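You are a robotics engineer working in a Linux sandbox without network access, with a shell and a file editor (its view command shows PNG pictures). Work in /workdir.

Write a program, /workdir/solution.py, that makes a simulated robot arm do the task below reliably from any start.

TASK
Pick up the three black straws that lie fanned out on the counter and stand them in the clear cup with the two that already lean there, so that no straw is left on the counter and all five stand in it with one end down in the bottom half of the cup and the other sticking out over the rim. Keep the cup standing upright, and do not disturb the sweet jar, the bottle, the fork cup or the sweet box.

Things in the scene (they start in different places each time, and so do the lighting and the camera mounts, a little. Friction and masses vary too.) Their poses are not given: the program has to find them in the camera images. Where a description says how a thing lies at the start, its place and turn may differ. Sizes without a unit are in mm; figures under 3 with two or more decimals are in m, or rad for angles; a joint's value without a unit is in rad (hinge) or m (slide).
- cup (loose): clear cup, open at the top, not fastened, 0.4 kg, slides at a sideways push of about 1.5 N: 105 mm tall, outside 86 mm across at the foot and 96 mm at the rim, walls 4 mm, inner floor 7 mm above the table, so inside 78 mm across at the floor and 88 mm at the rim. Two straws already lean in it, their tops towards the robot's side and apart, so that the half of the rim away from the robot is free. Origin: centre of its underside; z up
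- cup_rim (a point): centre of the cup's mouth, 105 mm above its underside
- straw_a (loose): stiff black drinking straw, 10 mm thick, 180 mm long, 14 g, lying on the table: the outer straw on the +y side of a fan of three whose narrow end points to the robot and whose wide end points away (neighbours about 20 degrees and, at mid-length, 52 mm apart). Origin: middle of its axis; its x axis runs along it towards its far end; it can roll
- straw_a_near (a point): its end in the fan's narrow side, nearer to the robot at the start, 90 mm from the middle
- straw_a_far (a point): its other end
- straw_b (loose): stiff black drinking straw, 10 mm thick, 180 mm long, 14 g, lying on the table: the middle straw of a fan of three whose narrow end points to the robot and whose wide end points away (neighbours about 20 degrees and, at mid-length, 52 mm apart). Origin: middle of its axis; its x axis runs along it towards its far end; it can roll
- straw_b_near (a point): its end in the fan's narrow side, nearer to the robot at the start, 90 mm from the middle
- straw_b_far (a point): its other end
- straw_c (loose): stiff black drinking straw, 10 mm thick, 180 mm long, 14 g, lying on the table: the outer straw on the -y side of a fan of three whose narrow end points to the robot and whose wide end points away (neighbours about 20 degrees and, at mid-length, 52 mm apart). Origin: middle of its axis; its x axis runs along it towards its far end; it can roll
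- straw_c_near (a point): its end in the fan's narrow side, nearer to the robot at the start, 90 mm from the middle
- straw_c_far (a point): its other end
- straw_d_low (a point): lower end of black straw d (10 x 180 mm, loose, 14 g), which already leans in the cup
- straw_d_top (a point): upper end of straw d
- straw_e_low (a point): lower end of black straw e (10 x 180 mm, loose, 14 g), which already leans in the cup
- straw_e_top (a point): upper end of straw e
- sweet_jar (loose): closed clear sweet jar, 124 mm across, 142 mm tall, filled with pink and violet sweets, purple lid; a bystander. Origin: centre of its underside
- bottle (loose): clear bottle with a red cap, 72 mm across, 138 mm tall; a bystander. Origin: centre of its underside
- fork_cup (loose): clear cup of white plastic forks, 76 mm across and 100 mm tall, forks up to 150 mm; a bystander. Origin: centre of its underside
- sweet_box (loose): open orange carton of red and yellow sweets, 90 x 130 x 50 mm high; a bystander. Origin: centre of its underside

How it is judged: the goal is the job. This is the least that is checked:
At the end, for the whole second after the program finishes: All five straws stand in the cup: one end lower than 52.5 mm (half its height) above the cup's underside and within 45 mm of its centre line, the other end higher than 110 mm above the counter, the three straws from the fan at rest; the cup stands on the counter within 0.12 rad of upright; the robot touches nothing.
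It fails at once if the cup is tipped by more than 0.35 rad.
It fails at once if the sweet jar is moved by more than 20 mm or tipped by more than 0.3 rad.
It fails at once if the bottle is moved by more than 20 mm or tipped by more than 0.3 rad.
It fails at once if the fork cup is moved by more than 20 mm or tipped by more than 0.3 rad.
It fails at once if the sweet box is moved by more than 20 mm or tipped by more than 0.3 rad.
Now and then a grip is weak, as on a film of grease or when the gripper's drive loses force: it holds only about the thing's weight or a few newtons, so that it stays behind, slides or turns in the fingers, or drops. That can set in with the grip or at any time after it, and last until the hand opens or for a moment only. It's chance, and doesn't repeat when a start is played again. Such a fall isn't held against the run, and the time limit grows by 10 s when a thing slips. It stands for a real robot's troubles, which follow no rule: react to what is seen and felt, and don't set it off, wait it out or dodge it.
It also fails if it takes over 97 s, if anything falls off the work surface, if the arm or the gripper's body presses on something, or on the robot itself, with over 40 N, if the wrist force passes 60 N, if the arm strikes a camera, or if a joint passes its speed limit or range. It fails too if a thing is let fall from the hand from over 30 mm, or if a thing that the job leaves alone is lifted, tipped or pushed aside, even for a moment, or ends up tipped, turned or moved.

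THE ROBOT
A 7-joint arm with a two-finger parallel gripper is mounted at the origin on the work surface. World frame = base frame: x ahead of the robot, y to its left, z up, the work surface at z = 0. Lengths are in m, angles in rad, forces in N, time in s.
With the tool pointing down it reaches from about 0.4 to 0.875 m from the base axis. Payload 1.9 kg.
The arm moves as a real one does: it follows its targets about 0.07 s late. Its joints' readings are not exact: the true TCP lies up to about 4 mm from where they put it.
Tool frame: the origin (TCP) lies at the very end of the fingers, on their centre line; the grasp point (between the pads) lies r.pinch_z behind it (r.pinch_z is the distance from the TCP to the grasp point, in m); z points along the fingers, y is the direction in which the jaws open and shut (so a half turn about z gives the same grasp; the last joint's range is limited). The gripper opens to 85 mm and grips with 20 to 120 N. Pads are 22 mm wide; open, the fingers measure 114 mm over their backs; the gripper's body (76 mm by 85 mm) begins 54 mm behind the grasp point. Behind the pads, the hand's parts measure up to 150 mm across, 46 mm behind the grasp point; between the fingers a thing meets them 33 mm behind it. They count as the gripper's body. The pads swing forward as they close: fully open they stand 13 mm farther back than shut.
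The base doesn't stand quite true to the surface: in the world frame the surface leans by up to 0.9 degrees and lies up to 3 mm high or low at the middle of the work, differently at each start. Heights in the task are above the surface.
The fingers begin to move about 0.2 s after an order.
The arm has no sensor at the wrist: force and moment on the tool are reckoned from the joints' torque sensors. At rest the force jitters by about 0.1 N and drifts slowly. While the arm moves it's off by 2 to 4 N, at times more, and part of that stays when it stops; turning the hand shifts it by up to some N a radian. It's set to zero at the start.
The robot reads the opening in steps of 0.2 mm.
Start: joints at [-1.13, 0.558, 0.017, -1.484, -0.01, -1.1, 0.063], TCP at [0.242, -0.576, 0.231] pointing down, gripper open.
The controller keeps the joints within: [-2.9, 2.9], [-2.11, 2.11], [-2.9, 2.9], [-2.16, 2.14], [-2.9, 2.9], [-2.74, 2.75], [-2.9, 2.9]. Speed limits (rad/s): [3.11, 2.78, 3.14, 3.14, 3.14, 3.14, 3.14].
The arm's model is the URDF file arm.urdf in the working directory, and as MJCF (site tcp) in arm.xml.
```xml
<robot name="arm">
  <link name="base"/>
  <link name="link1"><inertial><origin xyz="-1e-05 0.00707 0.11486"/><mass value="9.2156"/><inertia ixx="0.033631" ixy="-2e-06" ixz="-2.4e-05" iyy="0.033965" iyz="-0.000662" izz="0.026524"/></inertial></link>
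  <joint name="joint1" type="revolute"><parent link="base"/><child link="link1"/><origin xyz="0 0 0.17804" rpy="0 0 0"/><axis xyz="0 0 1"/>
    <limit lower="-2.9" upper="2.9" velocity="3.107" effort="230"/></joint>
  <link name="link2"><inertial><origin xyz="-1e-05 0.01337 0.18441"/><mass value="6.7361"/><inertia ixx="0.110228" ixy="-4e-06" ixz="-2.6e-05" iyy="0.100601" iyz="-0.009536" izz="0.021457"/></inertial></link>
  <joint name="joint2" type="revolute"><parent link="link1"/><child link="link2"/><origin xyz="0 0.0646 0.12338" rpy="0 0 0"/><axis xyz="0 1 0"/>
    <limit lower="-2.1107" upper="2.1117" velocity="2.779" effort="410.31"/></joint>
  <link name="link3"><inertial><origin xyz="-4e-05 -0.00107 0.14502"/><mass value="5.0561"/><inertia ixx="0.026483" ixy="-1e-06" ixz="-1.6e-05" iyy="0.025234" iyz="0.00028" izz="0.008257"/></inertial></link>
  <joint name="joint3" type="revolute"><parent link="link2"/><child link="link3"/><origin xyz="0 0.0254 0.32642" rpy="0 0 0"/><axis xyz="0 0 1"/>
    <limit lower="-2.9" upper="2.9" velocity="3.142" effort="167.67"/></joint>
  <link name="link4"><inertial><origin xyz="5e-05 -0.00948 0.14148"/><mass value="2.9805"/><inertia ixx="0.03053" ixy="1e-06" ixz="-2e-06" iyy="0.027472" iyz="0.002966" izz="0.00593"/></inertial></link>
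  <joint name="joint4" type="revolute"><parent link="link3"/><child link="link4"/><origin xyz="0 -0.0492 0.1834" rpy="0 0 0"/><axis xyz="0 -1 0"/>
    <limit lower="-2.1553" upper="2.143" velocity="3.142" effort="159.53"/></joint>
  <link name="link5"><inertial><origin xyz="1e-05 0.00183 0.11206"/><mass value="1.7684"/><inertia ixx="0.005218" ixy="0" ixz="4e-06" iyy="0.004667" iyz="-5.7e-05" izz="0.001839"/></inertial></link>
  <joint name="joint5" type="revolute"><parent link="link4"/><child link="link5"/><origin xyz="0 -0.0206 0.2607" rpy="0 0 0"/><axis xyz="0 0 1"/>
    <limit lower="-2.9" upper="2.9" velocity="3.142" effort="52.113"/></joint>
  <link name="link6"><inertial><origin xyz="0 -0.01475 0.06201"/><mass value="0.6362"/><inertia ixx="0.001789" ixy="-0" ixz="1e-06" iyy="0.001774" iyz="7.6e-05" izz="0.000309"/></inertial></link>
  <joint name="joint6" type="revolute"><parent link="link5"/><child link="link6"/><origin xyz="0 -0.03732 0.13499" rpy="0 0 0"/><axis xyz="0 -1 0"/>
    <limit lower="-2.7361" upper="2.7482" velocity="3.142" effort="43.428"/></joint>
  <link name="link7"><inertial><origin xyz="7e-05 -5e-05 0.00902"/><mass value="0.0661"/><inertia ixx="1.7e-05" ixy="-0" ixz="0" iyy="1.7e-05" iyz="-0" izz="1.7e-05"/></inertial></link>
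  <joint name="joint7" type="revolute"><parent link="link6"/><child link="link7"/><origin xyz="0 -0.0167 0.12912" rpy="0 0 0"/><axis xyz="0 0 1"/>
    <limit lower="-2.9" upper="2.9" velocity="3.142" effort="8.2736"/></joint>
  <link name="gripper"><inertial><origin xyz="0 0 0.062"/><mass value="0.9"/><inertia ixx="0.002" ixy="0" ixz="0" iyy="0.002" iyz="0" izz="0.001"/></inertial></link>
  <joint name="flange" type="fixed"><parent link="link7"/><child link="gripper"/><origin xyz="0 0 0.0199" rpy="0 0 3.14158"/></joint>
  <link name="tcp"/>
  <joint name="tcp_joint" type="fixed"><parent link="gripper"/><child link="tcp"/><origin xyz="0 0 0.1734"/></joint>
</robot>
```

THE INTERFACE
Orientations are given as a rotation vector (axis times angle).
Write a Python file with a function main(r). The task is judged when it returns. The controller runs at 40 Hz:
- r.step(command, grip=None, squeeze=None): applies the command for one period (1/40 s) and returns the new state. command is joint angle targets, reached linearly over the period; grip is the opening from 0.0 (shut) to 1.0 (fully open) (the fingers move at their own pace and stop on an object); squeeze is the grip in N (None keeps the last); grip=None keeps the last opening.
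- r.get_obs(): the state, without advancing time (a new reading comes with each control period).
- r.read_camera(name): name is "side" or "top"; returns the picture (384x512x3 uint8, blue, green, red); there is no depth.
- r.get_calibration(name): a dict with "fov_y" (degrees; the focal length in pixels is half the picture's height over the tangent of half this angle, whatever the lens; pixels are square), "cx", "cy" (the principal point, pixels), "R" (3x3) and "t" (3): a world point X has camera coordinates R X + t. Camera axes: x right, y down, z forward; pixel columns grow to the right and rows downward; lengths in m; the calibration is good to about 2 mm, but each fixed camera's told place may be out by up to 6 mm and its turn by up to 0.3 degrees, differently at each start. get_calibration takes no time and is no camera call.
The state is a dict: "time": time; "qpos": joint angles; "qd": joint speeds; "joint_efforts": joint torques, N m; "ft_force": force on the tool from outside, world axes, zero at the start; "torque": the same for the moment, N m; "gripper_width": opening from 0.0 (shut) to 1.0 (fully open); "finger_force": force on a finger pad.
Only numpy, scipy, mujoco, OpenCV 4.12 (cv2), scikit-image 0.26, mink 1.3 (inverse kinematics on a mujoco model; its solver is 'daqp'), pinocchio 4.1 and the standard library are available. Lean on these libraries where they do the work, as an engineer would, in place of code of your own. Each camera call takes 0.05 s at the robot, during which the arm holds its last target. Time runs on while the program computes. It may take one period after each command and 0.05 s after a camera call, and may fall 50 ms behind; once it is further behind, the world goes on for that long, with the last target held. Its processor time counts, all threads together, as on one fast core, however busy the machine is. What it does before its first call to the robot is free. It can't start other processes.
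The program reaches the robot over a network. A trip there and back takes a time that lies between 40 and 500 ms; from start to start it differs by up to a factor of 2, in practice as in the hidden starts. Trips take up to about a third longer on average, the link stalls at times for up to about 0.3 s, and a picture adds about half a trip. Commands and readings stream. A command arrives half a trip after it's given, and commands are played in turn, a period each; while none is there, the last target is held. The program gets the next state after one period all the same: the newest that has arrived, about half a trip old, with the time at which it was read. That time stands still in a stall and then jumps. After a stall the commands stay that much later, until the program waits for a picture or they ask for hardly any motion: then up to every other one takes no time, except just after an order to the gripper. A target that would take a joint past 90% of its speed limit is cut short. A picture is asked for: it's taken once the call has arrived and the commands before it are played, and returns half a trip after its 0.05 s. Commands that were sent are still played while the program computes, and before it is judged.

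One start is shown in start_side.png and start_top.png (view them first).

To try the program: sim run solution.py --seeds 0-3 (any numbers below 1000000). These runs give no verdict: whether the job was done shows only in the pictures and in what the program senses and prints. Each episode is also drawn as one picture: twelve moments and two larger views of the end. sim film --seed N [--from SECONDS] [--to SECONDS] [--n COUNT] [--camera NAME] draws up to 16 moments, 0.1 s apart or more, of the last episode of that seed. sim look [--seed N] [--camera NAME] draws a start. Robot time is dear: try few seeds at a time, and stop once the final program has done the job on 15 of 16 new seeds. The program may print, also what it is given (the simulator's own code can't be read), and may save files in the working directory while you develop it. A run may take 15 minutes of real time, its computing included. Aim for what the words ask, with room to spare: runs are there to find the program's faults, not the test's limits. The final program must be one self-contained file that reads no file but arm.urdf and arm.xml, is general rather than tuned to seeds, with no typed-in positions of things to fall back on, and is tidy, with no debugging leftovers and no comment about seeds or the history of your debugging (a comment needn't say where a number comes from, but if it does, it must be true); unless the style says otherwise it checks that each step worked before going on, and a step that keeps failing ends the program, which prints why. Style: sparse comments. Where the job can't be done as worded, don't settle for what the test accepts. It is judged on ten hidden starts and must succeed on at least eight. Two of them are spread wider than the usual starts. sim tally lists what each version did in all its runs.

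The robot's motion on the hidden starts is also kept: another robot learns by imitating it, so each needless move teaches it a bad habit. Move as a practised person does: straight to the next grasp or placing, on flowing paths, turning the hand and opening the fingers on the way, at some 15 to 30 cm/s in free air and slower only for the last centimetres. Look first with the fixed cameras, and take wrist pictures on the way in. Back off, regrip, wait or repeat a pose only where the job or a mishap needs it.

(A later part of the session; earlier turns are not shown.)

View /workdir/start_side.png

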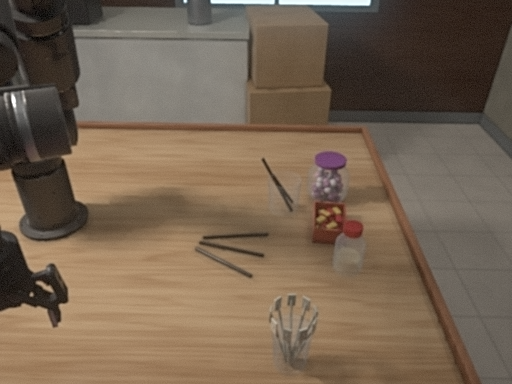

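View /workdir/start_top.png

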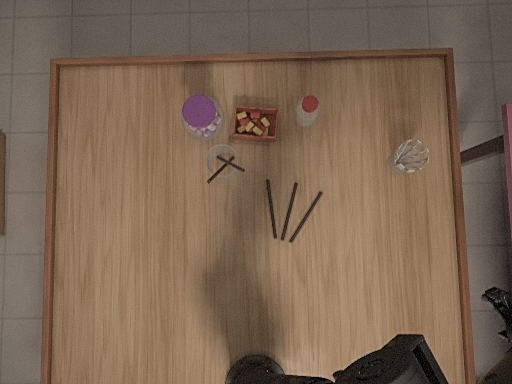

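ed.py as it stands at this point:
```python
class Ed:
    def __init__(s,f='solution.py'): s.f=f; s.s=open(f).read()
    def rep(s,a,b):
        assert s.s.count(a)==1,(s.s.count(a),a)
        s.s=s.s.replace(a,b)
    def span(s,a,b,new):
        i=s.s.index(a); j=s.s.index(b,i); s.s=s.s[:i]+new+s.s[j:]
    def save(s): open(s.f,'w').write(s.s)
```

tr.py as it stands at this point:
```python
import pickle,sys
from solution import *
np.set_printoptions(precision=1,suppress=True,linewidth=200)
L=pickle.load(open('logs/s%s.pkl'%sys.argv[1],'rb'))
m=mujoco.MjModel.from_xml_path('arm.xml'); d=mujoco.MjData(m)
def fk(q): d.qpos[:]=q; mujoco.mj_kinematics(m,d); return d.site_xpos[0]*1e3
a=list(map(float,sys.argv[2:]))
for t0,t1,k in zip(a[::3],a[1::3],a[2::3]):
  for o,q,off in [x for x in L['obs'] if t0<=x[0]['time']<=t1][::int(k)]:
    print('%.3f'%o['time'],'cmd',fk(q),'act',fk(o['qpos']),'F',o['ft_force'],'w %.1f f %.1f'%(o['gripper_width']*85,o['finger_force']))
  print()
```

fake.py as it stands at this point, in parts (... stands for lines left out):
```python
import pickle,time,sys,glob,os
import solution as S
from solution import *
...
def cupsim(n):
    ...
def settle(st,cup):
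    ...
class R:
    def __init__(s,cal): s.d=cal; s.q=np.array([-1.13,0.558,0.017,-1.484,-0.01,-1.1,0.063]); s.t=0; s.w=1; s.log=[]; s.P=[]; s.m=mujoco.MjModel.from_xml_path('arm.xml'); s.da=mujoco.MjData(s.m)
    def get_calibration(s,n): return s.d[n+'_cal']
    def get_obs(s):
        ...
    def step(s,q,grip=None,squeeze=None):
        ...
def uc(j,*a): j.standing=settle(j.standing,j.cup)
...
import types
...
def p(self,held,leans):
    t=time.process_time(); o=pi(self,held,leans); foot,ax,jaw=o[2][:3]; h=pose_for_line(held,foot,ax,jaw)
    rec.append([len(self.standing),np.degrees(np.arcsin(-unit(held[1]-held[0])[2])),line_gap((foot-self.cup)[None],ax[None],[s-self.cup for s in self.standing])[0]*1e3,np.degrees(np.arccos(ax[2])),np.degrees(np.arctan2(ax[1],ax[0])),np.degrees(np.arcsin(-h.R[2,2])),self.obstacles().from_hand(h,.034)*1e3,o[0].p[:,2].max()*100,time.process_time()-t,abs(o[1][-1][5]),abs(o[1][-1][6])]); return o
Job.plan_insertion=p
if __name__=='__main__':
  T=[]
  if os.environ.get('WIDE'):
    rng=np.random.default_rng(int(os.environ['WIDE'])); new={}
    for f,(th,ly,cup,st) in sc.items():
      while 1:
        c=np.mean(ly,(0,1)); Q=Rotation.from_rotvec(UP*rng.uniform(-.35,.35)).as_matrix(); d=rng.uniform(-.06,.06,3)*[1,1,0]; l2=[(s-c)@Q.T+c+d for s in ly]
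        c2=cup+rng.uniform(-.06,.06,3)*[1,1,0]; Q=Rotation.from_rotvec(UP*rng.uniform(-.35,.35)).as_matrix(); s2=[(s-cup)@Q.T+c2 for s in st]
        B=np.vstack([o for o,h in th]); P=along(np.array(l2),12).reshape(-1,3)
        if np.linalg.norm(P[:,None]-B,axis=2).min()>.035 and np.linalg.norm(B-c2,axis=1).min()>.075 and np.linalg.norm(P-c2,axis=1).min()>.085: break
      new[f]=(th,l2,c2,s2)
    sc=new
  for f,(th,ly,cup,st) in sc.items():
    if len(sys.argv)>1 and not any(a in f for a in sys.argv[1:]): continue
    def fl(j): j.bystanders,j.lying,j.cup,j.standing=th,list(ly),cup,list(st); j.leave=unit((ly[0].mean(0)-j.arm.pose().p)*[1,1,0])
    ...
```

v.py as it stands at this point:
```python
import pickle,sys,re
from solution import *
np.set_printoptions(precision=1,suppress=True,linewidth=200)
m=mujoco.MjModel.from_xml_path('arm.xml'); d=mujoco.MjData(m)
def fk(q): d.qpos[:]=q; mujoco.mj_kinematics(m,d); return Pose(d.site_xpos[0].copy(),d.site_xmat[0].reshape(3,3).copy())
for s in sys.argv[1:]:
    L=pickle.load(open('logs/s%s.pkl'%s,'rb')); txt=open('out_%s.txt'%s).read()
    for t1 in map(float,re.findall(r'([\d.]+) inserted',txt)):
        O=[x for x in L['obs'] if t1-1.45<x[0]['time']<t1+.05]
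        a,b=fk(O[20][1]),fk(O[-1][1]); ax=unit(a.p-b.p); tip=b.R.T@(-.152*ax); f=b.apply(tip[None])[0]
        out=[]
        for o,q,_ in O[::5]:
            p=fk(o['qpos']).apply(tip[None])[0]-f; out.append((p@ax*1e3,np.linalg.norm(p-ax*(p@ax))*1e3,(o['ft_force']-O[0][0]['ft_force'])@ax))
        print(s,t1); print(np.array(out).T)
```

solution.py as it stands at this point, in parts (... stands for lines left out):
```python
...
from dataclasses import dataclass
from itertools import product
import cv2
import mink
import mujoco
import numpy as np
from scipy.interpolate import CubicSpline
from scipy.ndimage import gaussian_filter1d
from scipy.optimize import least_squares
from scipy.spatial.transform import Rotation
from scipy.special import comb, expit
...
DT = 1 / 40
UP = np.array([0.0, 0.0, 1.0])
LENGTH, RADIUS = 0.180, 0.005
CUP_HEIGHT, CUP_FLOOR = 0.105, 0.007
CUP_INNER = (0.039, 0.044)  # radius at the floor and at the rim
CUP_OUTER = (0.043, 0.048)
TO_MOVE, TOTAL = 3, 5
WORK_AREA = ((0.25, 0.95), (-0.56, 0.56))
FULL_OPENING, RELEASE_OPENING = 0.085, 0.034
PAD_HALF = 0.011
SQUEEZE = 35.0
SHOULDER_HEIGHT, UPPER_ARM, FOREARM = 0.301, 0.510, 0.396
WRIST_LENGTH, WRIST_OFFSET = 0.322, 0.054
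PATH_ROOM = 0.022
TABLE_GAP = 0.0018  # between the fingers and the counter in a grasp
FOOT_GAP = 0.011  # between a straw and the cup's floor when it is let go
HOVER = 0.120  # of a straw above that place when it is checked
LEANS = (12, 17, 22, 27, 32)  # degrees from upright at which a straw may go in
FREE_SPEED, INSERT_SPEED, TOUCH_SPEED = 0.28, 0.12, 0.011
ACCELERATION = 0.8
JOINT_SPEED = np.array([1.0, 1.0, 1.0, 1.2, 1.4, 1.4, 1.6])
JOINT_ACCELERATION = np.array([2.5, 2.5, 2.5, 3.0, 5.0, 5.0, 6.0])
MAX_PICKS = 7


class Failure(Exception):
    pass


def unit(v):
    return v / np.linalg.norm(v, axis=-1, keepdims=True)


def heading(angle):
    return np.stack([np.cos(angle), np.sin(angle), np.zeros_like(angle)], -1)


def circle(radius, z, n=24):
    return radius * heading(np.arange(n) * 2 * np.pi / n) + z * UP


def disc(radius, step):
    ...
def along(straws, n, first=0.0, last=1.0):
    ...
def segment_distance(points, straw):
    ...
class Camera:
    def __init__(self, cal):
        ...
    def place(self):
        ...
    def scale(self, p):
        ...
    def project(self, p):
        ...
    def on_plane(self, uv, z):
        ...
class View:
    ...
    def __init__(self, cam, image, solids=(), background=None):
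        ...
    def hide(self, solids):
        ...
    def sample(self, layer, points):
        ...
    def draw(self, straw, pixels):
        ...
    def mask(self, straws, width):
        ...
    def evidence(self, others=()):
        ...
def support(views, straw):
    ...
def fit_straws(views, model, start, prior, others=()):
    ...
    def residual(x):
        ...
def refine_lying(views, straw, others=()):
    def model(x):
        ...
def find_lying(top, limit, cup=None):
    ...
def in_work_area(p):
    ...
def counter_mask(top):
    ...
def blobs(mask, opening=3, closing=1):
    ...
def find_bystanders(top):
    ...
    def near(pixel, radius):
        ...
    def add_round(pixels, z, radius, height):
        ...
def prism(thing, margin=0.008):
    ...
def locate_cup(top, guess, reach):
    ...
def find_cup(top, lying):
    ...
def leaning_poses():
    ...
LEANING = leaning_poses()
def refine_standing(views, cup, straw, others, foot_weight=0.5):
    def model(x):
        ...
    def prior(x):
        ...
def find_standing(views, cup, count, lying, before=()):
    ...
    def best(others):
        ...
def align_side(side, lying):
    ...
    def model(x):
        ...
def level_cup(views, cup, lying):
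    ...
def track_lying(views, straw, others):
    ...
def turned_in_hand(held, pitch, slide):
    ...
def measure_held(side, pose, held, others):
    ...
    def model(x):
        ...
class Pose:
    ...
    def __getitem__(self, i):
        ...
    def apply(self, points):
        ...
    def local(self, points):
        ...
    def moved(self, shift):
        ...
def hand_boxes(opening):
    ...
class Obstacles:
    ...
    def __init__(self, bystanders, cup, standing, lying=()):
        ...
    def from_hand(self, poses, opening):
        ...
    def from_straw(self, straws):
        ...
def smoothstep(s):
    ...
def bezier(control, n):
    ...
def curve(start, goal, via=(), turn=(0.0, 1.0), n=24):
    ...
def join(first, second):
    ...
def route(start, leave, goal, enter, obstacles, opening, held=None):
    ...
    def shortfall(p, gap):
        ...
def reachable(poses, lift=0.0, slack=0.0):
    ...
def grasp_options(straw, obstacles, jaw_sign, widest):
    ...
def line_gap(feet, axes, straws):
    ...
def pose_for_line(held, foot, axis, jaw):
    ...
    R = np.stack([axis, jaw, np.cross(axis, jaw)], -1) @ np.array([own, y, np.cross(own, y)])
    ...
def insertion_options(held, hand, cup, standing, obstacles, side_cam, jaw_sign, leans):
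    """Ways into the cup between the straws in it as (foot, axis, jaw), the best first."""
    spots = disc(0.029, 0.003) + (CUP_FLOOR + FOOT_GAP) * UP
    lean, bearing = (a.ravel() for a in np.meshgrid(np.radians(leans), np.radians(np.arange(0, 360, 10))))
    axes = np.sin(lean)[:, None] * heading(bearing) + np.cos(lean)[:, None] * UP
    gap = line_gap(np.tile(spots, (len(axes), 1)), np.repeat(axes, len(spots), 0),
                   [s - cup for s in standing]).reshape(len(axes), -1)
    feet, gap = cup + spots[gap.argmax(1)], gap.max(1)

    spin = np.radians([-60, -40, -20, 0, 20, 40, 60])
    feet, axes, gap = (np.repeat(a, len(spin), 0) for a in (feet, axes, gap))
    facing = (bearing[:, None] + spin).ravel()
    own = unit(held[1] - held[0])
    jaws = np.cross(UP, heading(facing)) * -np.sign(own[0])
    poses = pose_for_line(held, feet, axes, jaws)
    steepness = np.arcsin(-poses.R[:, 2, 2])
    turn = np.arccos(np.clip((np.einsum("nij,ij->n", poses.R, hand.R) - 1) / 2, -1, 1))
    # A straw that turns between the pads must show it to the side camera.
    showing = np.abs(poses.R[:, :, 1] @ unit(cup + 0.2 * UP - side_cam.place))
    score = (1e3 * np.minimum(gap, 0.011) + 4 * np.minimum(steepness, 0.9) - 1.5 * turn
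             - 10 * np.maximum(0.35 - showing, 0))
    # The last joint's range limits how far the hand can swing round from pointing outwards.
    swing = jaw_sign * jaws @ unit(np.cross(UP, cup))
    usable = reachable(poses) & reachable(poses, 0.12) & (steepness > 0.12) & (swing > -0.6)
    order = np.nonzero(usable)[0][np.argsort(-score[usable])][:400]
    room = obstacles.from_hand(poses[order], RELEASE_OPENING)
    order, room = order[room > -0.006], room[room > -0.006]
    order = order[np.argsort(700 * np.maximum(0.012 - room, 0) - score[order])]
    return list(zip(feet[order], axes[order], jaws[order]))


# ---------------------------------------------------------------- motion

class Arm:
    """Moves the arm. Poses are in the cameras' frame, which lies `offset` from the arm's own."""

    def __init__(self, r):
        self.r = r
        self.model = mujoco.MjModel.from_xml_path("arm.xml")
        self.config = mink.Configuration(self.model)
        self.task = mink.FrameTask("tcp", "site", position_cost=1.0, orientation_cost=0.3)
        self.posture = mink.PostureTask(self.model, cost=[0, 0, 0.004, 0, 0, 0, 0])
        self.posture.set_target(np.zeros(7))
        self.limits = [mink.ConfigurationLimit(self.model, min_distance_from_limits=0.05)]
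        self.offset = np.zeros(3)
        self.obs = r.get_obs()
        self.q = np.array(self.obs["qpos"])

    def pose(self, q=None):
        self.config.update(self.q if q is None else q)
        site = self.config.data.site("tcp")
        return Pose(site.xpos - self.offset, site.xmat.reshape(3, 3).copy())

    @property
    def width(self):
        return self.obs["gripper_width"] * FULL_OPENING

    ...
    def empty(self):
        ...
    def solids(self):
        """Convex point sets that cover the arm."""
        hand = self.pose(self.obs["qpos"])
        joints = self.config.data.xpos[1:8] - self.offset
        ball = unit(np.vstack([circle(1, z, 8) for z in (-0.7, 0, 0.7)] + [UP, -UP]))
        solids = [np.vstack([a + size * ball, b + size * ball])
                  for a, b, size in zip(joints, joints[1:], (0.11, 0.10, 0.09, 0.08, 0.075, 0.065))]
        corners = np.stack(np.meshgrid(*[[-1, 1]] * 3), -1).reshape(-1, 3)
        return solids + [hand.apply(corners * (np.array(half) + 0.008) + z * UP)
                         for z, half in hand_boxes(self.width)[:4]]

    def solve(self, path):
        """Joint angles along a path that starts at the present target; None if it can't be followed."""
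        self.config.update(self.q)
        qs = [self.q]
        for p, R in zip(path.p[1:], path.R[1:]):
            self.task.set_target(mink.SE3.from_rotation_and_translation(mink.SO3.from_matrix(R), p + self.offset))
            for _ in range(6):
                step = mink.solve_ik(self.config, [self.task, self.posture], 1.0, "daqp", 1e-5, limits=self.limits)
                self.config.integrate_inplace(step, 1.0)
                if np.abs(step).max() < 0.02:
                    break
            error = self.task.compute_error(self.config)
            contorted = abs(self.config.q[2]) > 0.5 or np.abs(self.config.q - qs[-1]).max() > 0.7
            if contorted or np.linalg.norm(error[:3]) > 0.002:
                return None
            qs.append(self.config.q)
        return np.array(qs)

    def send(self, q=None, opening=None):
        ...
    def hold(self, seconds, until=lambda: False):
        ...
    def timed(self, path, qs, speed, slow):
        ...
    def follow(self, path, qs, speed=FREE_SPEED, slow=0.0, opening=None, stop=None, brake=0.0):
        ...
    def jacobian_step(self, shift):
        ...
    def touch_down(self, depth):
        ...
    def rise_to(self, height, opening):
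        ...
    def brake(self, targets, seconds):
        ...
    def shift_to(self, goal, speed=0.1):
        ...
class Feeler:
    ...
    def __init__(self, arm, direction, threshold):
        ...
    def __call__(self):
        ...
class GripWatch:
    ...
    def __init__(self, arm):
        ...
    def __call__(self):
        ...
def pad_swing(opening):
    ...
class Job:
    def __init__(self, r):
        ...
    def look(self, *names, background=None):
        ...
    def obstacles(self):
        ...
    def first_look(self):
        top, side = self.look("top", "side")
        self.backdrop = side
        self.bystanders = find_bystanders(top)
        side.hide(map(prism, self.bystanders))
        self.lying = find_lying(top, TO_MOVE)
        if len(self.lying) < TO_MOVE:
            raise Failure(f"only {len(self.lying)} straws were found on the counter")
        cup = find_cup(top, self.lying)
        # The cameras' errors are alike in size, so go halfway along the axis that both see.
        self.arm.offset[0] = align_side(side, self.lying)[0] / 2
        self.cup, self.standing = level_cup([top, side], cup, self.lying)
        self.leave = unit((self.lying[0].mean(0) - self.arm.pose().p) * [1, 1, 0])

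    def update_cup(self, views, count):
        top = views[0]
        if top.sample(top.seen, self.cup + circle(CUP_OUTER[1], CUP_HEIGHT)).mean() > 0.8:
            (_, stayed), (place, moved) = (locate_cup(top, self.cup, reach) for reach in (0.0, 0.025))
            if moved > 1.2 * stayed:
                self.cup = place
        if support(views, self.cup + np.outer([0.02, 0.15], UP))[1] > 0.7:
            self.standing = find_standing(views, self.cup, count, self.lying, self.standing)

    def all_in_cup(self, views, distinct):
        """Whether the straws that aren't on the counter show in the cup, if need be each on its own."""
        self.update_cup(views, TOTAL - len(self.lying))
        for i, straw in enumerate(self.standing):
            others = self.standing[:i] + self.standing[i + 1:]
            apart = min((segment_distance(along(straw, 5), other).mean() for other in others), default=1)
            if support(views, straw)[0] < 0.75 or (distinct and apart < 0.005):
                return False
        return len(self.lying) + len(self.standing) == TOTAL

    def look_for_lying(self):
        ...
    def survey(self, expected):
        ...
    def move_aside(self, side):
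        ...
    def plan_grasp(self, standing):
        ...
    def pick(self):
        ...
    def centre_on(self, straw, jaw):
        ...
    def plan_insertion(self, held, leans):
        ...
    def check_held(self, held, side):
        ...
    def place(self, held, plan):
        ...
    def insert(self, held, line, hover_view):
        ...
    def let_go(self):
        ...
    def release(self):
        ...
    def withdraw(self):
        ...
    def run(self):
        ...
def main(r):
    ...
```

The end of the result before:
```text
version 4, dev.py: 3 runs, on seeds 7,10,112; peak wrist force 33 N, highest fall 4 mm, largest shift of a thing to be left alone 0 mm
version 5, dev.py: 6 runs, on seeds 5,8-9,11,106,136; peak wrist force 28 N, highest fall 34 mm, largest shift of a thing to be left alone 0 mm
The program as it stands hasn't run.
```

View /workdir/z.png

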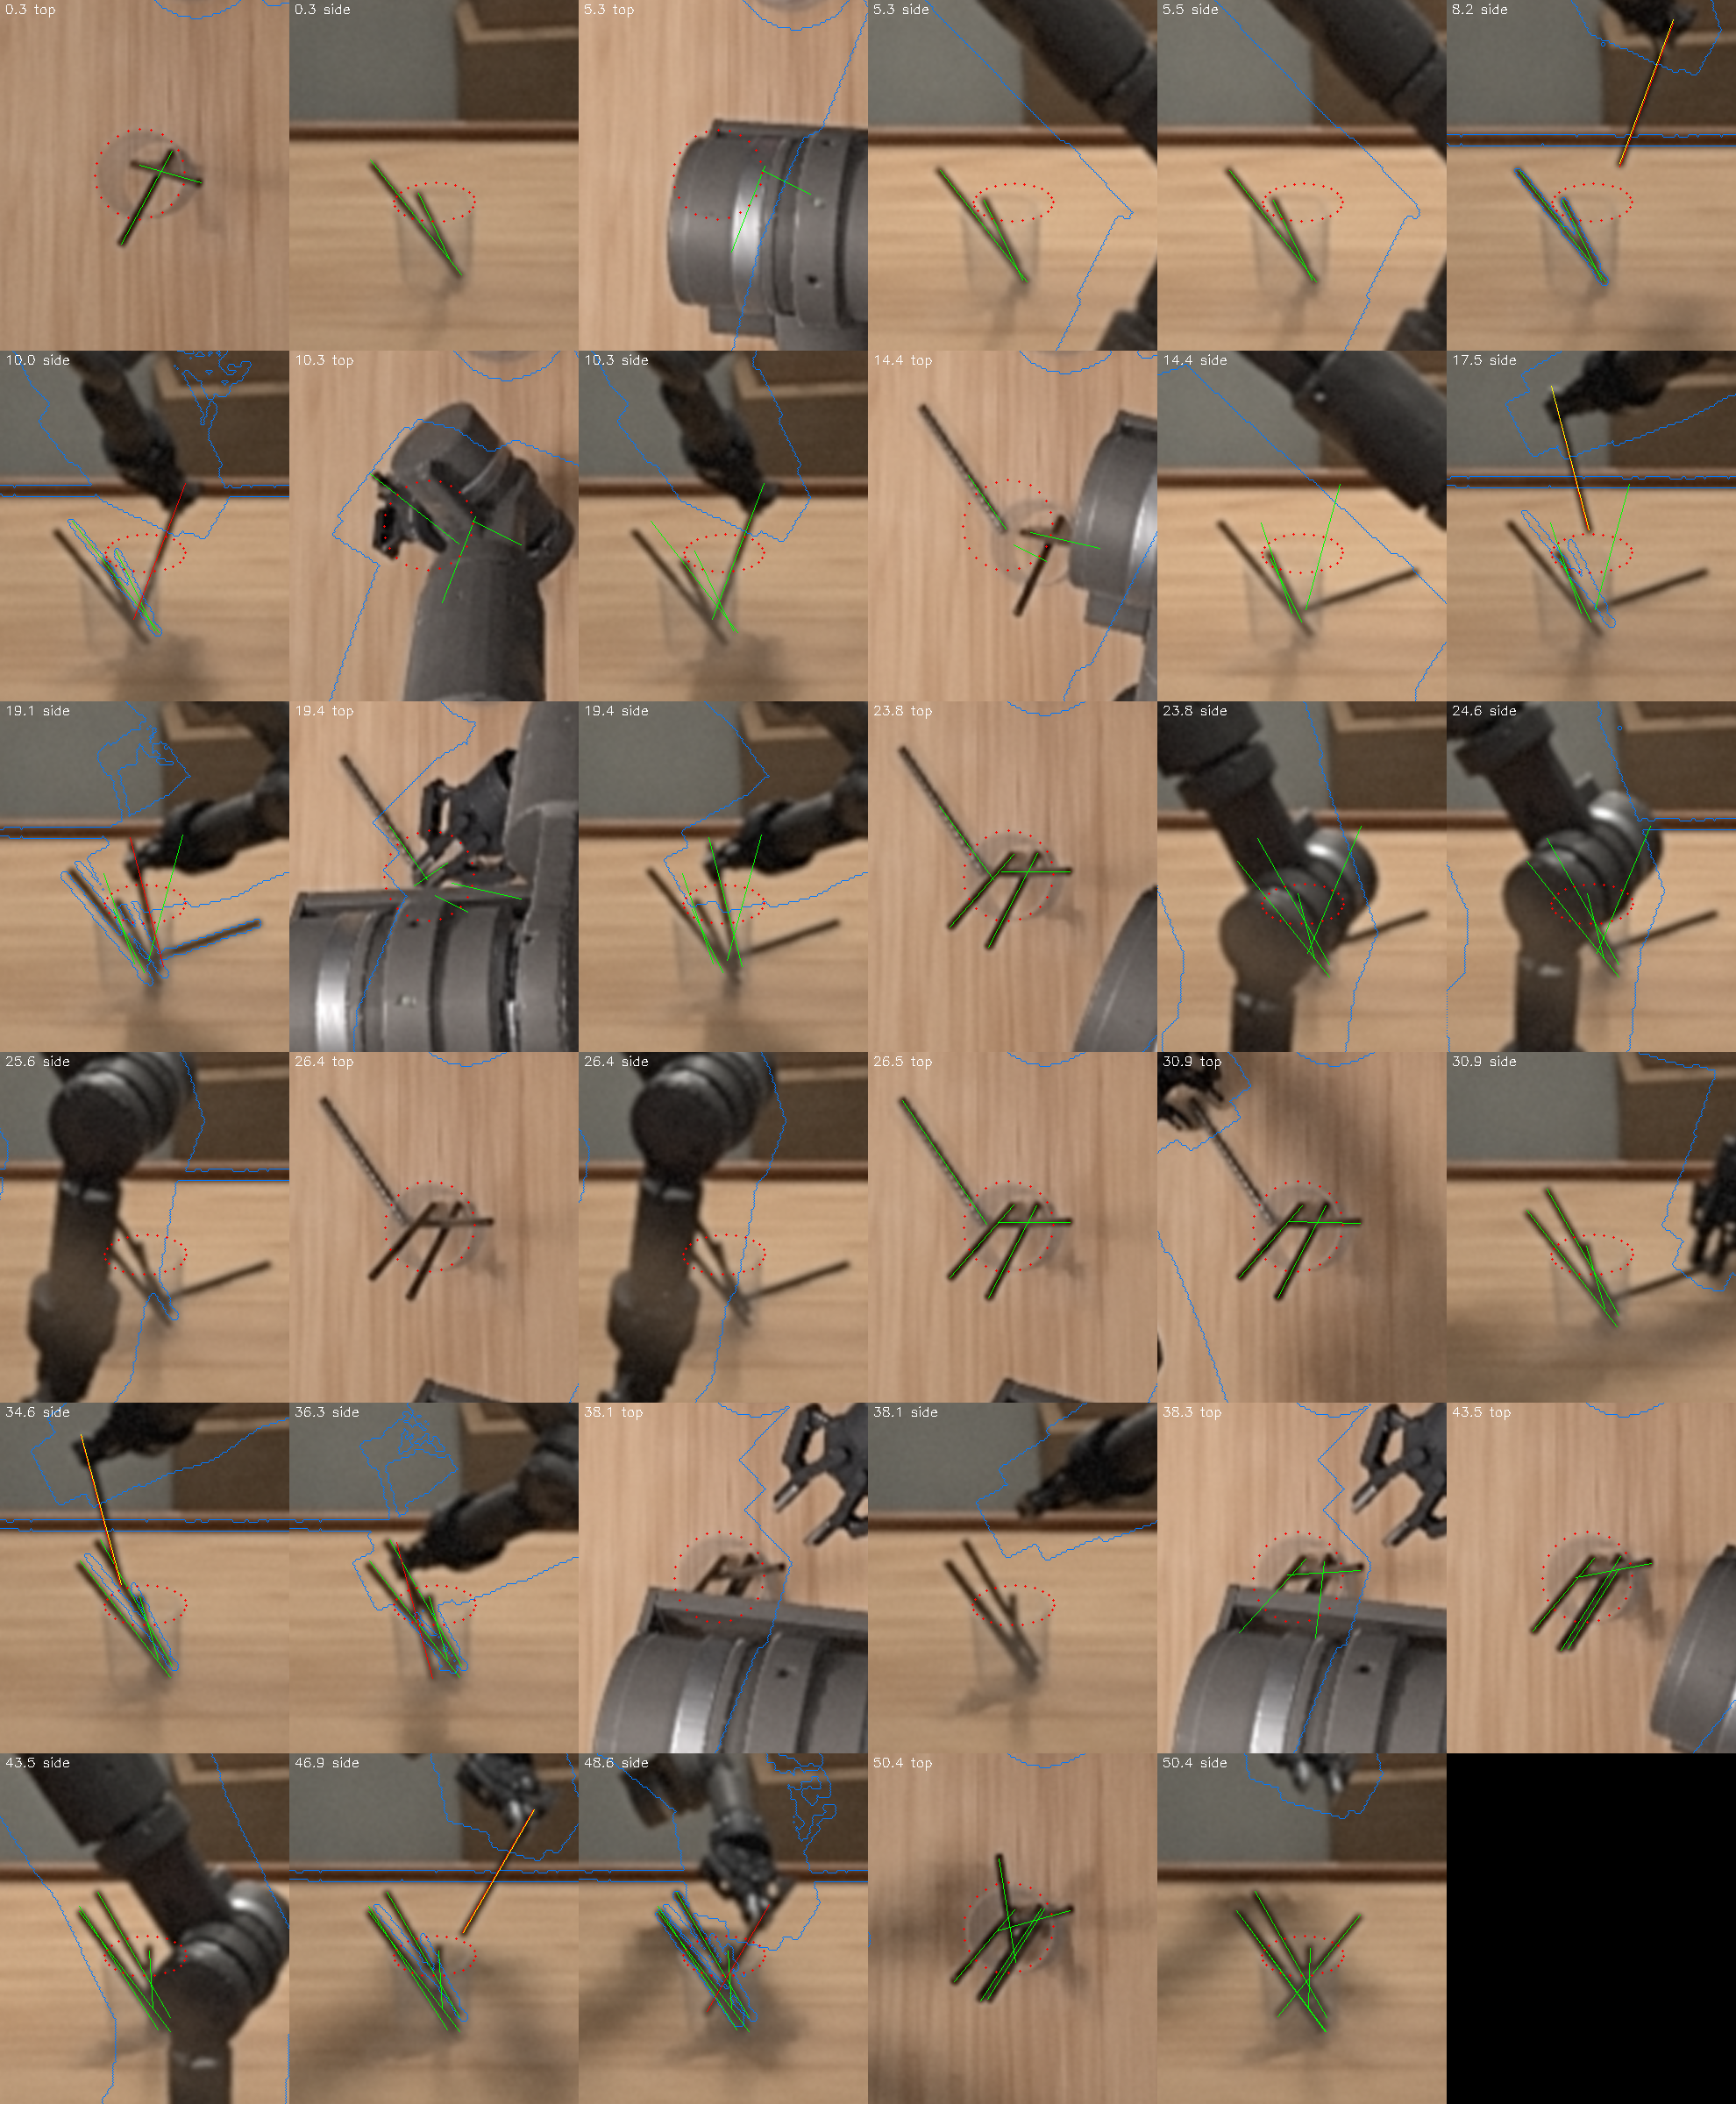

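```bash
cd /workdir; cat > sil.py <<'E'
import pickle,sys,types
from solution import *
r=types.SimpleNamespace(get_obs=lambda:dict(qpos=np.zeros(7),gripper_width=.4)); arm=Arm(r); tiles=[]
for s,ts in ((106,(5.3,10.3,14.4,19.4,23.8,38.1)),(7,(5.1,15.5,30.6)),(112,(10.6,29.8)),(11,(31.3,))):
    L=pickle.load(open('logs/s%s.pkl'%s,'rb'))
    for t in ts:
        l=min([l for l in L['looks'] if len(l['n'])==2],key=lambda l:abs(l['t']-t)); o=min(L['obs'],key=lambda o:abs(o[0]['time']-l['t']-.05)); arm.obs=o[0]; arm.offset=o[2]
        for k,(im,seen,R,tt,f,c) in enumerate(l['views']):
            if k and len(sys.argv)<2 or not k and len(sys.argv)>1: continue
            cam=Camera.__new__(Camera); cam.R,cam.t,cam.f,cam.c=R,tt,f,c
            v=View(cam,im,arm.solids()); im=im.copy()
            cs,_=cv2.findContours(1-v.seen.astype(np.uint8),cv2.RETR_LIST,cv2.CHAIN_APPROX_SIMPLE); cv2.drawContours(im,cs,-1,(255,120,0),1)
            d=arm.config.data
            for b in range(2,8):
                p=d.xpos[b]; y=d.xmat[b].reshape(3,3)[:,1]; a,e=cam.project(np.array([p,p+.1*y])).astype(int).tolist(); cv2.circle(im,a,3,(0,0,255),-1); cv2.line(im,a,e,(0,255,0)); cv2.putText(im,str(b),a,0,.5,(0,255,255))
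            tiles.append(im)
cv2.imwrite('z.png',np.vstack([np.hstack(tiles[i:i+4]) for i in range(0,12,4)]))
E
python3 sil.py
```

View /workdir/z.png

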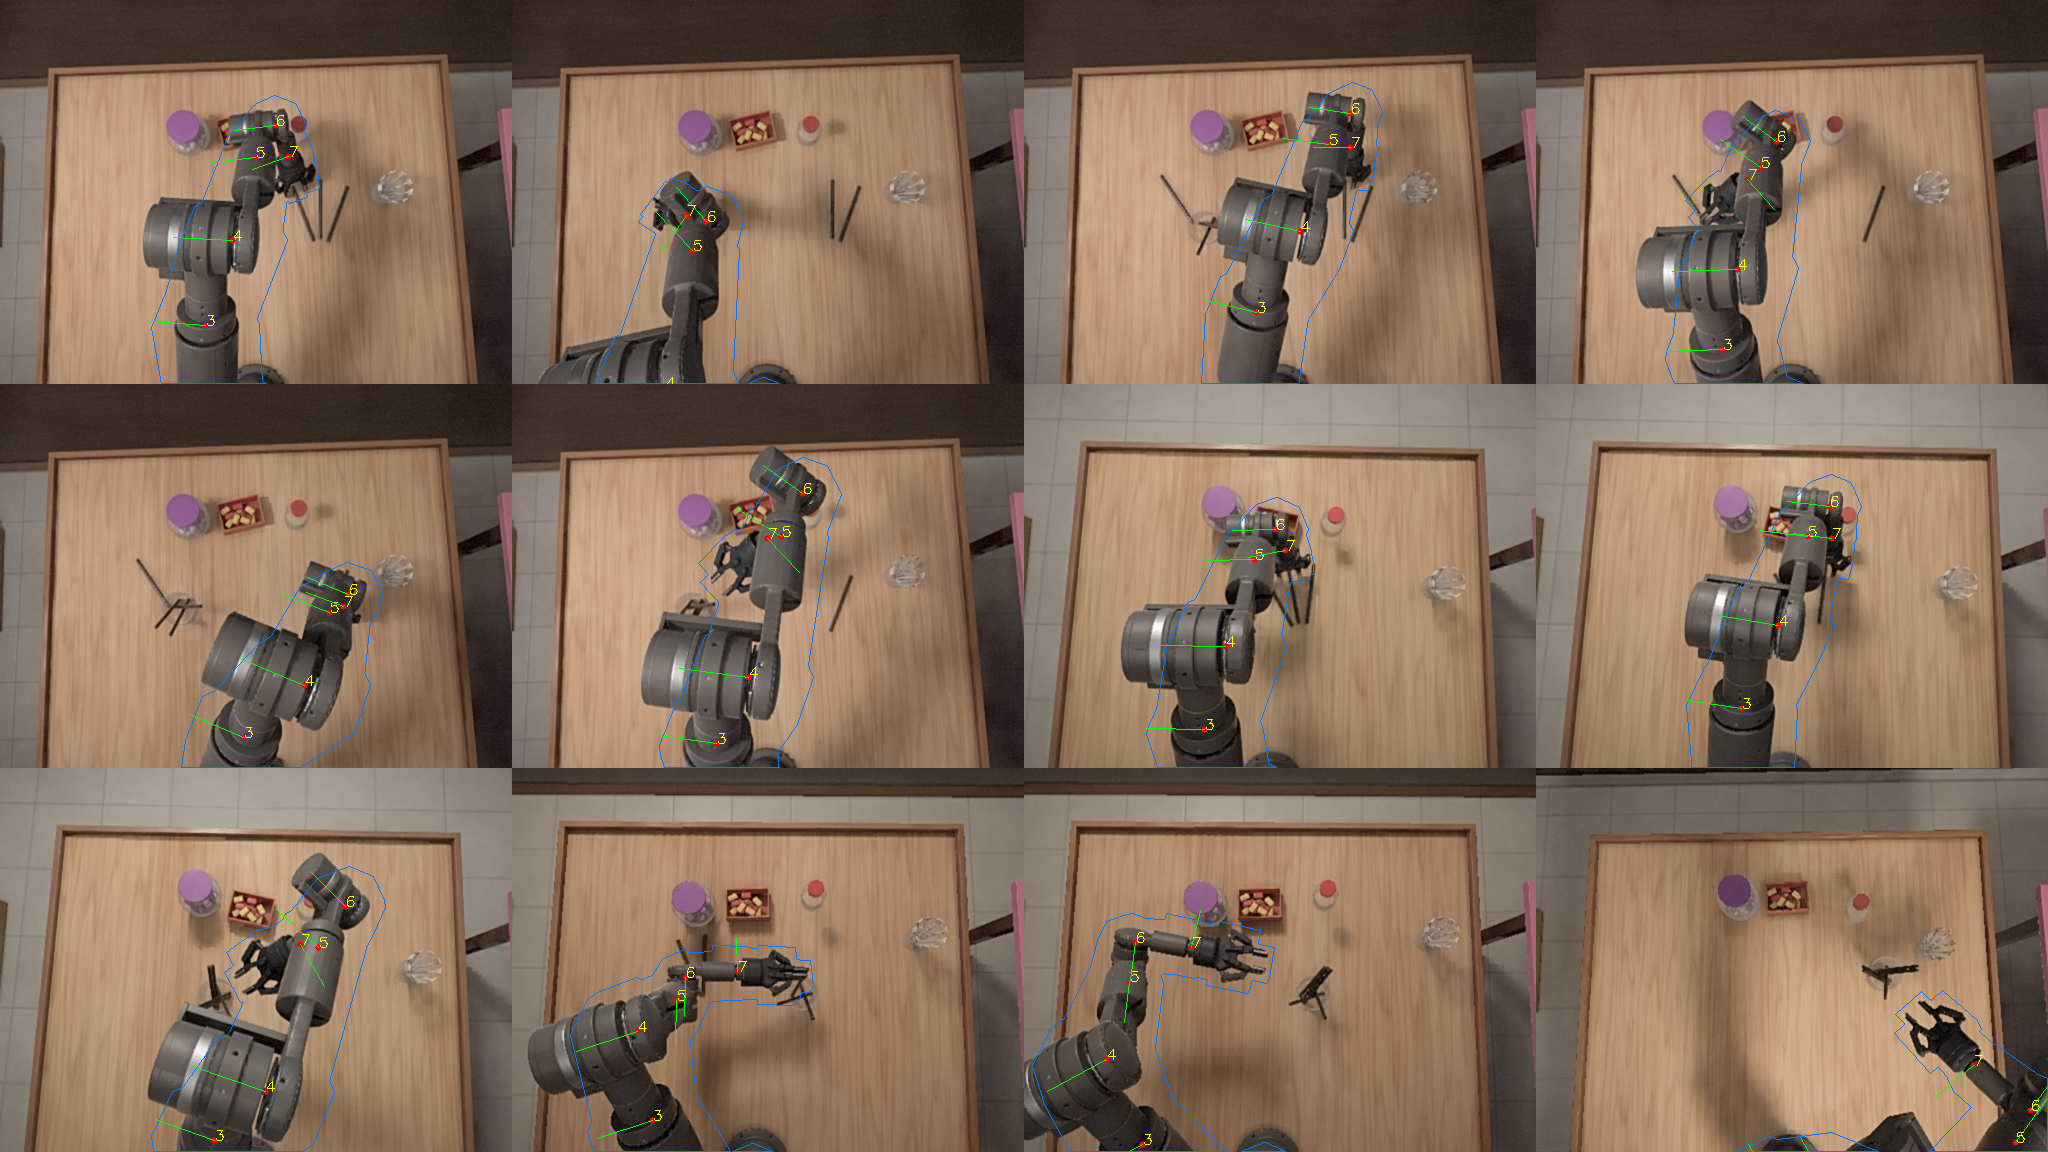

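```bash
cd /workdir; export OMP_NUM_THREADS=1 OPENBLAS_NUM_THREADS=1; python3 - <<'E'
from ed import Ed
e=Ed()
e.span("        joints = self.config.data.xpos","        corners = np.stack",'''        solids = []
        for link, ends, radius in ARM_SHAPE:
            ring = circle(radius, 0, 12)
            ring = ring if ends[0][1] == ends[1][1] else ring[:, [0, 2, 1]]
            solids.append(self.link(link).apply(np.vstack([end + ring for end in np.array(ends)])))
''')
e.rep('''    @property
    def width(self)''','''    def link(self, name):
        body = self.config.data.body(name)
        return Pose(body.xpos - self.offset, body.xmat.reshape(3, 3))

    @property
    def width(self)''')
e.rep("MAX_PICKS = 7\n",'''MAX_PICKS = 7

# Cylinders that cover the arm: link, ends in its frame, radius.
WRIST_HOUSING = ("link6", ((0, -0.05, 0), (0, 0.12, 0)), 0.058)
ARM_SHAPE = (("link1", ((0, 0, -0.178), (0, 0, 0.2)), 0.11),
             ("link2", ((0, 0.025, 0), (0, 0.025, 0.33)), 0.08),
             ("link3", ((0, 0, 0), (0, 0, 0.18)), 0.07),
             ("link4", ((0, -0.05, 0), (0, 0.155, 0)), 0.072),
             ("link4", ((0, -0.005, 0), (0, 0.14, 0)), 0.098),
             ("link4", ((0, -0.02, 0), (0, -0.02, 0.26)), 0.06),
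             ("link5", ((0, 0, 0), (0, 0, 0.135)), 0.058),
             WRIST_HOUSING,
             ("link6", ((0, -0.017, 0), (0, -0.017, 0.16)), 0.045))
''')
e.rep("        self.offset = np.zeros(3)\n","        self.offset = np.zeros(3)\n        self.tops = np.empty((0, 3))  # of the things that the wrist has to pass over\n")
e.rep('''            if contorted or np.linalg.norm(error[:3]) > 0.002:''','''            link, ends, radius = WRIST_HOUSING
            low = (segment_distance(self.tops, self.link(link).apply(np.array(ends))) < radius + 0.01).any()
            if contorted or low or np.linalg.norm(error[:3]) > 0.002:''')
e.rep("        side.hide(map(prism, self.bystanders))\n","        side.hide(map(prism, self.bystanders))\n        self.arm.tops = np.vstack([outline + height * UP for outline, height in self.bystanders])\n")
e.span("    def update_cup","    def all_in_cup",'''    def update_cup(self, views, count):
        """Fit the straws in the cup anew, and follow the cup if its outline and they agree that it has slid."""
        top, places = views[0], [self.cup]
        if support(views, self.cup + np.outer([0.02, 0.15], UP))[1] < 0.7:
            return
        if top.sample(top.seen, self.cup + circle(CUP_OUTER[1], CUP_HEIGHT)).mean() > 0.8:
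            (_, stayed), (place, moved) = (locate_cup(top, self.cup, reach) for reach in (0.0, 0.03))
            if moved > max(1.2 * stayed, 0.045):
                places.append(place)
        fits = [find_standing(views, place, count, self.lying, self.standing) for place in places]
        quality = [np.mean([support(views, straw)[0] for straw in fit]) for fit in fits]
        best = -1 if quality[-1] > max(quality[0] - 0.02, 0.85) else 0
        self.cup, self.standing = places[best], fits[best]

''')
e.save()
f=Ed('fake.py')
f.rep("j.leave=unit(","j.arm.tops=np.vstack([o+h*UP for o,h in th]); j.leave=unit(")
f.save()
E
cat > replay.py <<'E'
import pickle,sys,types
from solution import *
np.set_printoptions(precision=2,suppress=True,linewidth=200)
r=types.SimpleNamespace(get_obs=lambda:dict(qpos=np.zeros(7),gripper_width=.4)); arm=Arm(r)
for s in sys.argv[1:]:
    L=pickle.load(open('logs/s%s.pkl'%s,'rb')); j=Job.__new__(Job); l=L['looks'][0]; j.cup,j.standing=l['cup'],l['standing']
    import re; ts=[float(x) for x in re.findall(r'([\d.]+) cup .* sup',open('out_%s.txt'%s).read())]
    for t in ts:
        l=min([l for l in L['looks'] if len(l['n'])==2],key=lambda l:abs(l['t']-t)); ll=min([l for l in L['looks'] if 'cup' in l],key=lambda l:abs(l['t']-t))
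        o=min(L['obs'],key=lambda o:abs(o[0]['time']-l['t']-.05)); arm.obs=o[0]; arm.offset=o[2]; vs=[]
        for im,seen,R,tt,f,c in l['views']:
            cam=Camera.__new__(Camera); cam.R,cam.t,cam.f,cam.c=R,tt,f,c; vs.append(View(cam,im,arm.solids()+[prism(x) for x in L['by']]))
        j.lying=ll['lying']; j.update_cup(vs,len(ll['standing'])); print(s,t,j.cup*1e3,' '.join('%.2f/%.1f'%support(vs,x) for x in j.standing))
E
python3 sil.py; python3 replay.py 106 9 11 5 7 8;  python3 fake.py | grep -v '^ *\['
```

View /workdir/z.png

```text
106 5.3 [505.04 217.7   -1.25] 0.97/1.0 0.99/1.0
106 14.4 [505.04 217.7   -1.25] 0.61/1.3 0.61/1.3 0.61/1.3
106 23.8 [498.64 197.    -1.25] 0.99/1.0 0.96/1.0 0.95/1.0 0.89/1.0
106 26.5 [498.64 197.    -1.25] 0.96/1.2 0.99/1.2 0.95/1.2 0.96/1.2
106 30.9 [498.64 197.    -1.25] 0.98/2.0 0.96/2.0 0.94/2.0 0.98/2.0
106 38.3 [498.64 197.    -1.25] 0.99/1.0 0.95/1.0 0.95/1.1 0.95/1.1
106 43.5 [498.64 197.    -1.25] 0.96/1.4 0.99/1.0 0.94/1.4 0.82/1.0
106 50.4 [498.64 197.    -1.25] 0.96/2.0 0.94/2.0 0.90/2.0 0.88/2.0 0.96/2.0
9 5.1 [478.51 252.85  -3.34] 0.98/1.3 0.97/1.1
9 15.2 [478.51 252.85  -3.34] 0.97/2.0 0.96/2.0 0.88/2.0
9 25.2 [478.51 252.85  -3.34] 0.93/1.0 0.96/1.0 0.97/1.0 0.93/1.0
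9 31.6 [478.51 252.85  -3.34] 0.92/1.5 0.93/1.0 0.90/1.0 0.94/1.0 0.92/1.4
11 6.2 [ 543.15 -279.61   -1.5 ] 0.98/2.0 1.00/1.7
11 15.5 [ 543.15 -279.61   -1.5 ] 0.96/2.0 0.99/1.7 0.96/1.6
11 24.1 [ 543.15 -279.61   -1.5 ] 0.90/2.0 0.98/1.7 0.88/1.6 0.91/1.3
11 31.3 [ 543.15 -279.61   -1.5 ] 0.96/0.7 0.91/1.7 0.90/2.0 0.92/0.8 0.89/2.0
11 34.0 [ 543.15 -279.61   -1.5 ] 0.89/2.0 0.91/1.7 0.90/2.0 1.00/0.7 1.00/0.7
5 5.7 [594.98 114.13   2.59] 0.98/1.4 0.98/1.6
5 16.6 [594.98 114.13   2.59] 0.98/0.9 0.99/1.1 0.97/1.0
5 21.0 [594.98 114.13   2.59] 0.99/2.0 0.99/2.0 0.98/2.0
5 25.5 [594.98 114.13   2.59] 0.99/1.1 0.98/0.9 0.97/0.9
5 34.6 [594.98 114.13   2.59] 0.97/1.8 1.00/1.5 0.96/2.0 0.99/1.5
5 41.1 [594.98 114.13   2.59] 0.99/2.0 0.93/2.0 0.98/2.0 1.00/2.0 0.85/2.0
7 5.1 [486.58  93.89   1.97] 0.97/1.0 0.96/1.0
7 15.5 [486.58  93.89   1.97] 0.97/1.0 0.99/1.0 0.96/1.0
7 24.4 [486.58  93.89   1.97] 0.98/2.0 0.95/1.6 0.91/2.0 0.99/2.0
7 30.6 [486.58  93.89   1.97] 0.99/1.6 0.99/1.2 0.96/1.3 0.99/1.7 0.98/1.1
7 33.6 [486.58  93.89   1.97] 0.99/2.0 0.99/2.0 0.96/2.0 0.99/2.0 0.99/2.0
8 6.0 [ 519.08 -117.78    0.08] 0.98/2.0 0.93/2.0
8 14.3 [ 519.08 -117.78    0.08] 0.97/2.0 0.98/2.0 0.96/2.0
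8 23.1 [ 519.08 -117.78    0.08] 0.93/2.0 0.97/1.9 0.93/2.0 0.89/2.0
8 29.5 [ 519.08 -117.78    0.08] 0.91/2.0 0.87/2.0 0.81/2.0 0.92/2.0 0.83/1.9
looks/t112.png [ 0.49 -0.11  0.  ] [0.58 0.17 0.  ] [27.42  3.96  0.29  0.04] [ 0.47  0.82 -0.04 -1.62 -0.14 -0.57  0.25] 22.325000000000003
n tilt gap lean az elev room zmax cpu q6 q7
```

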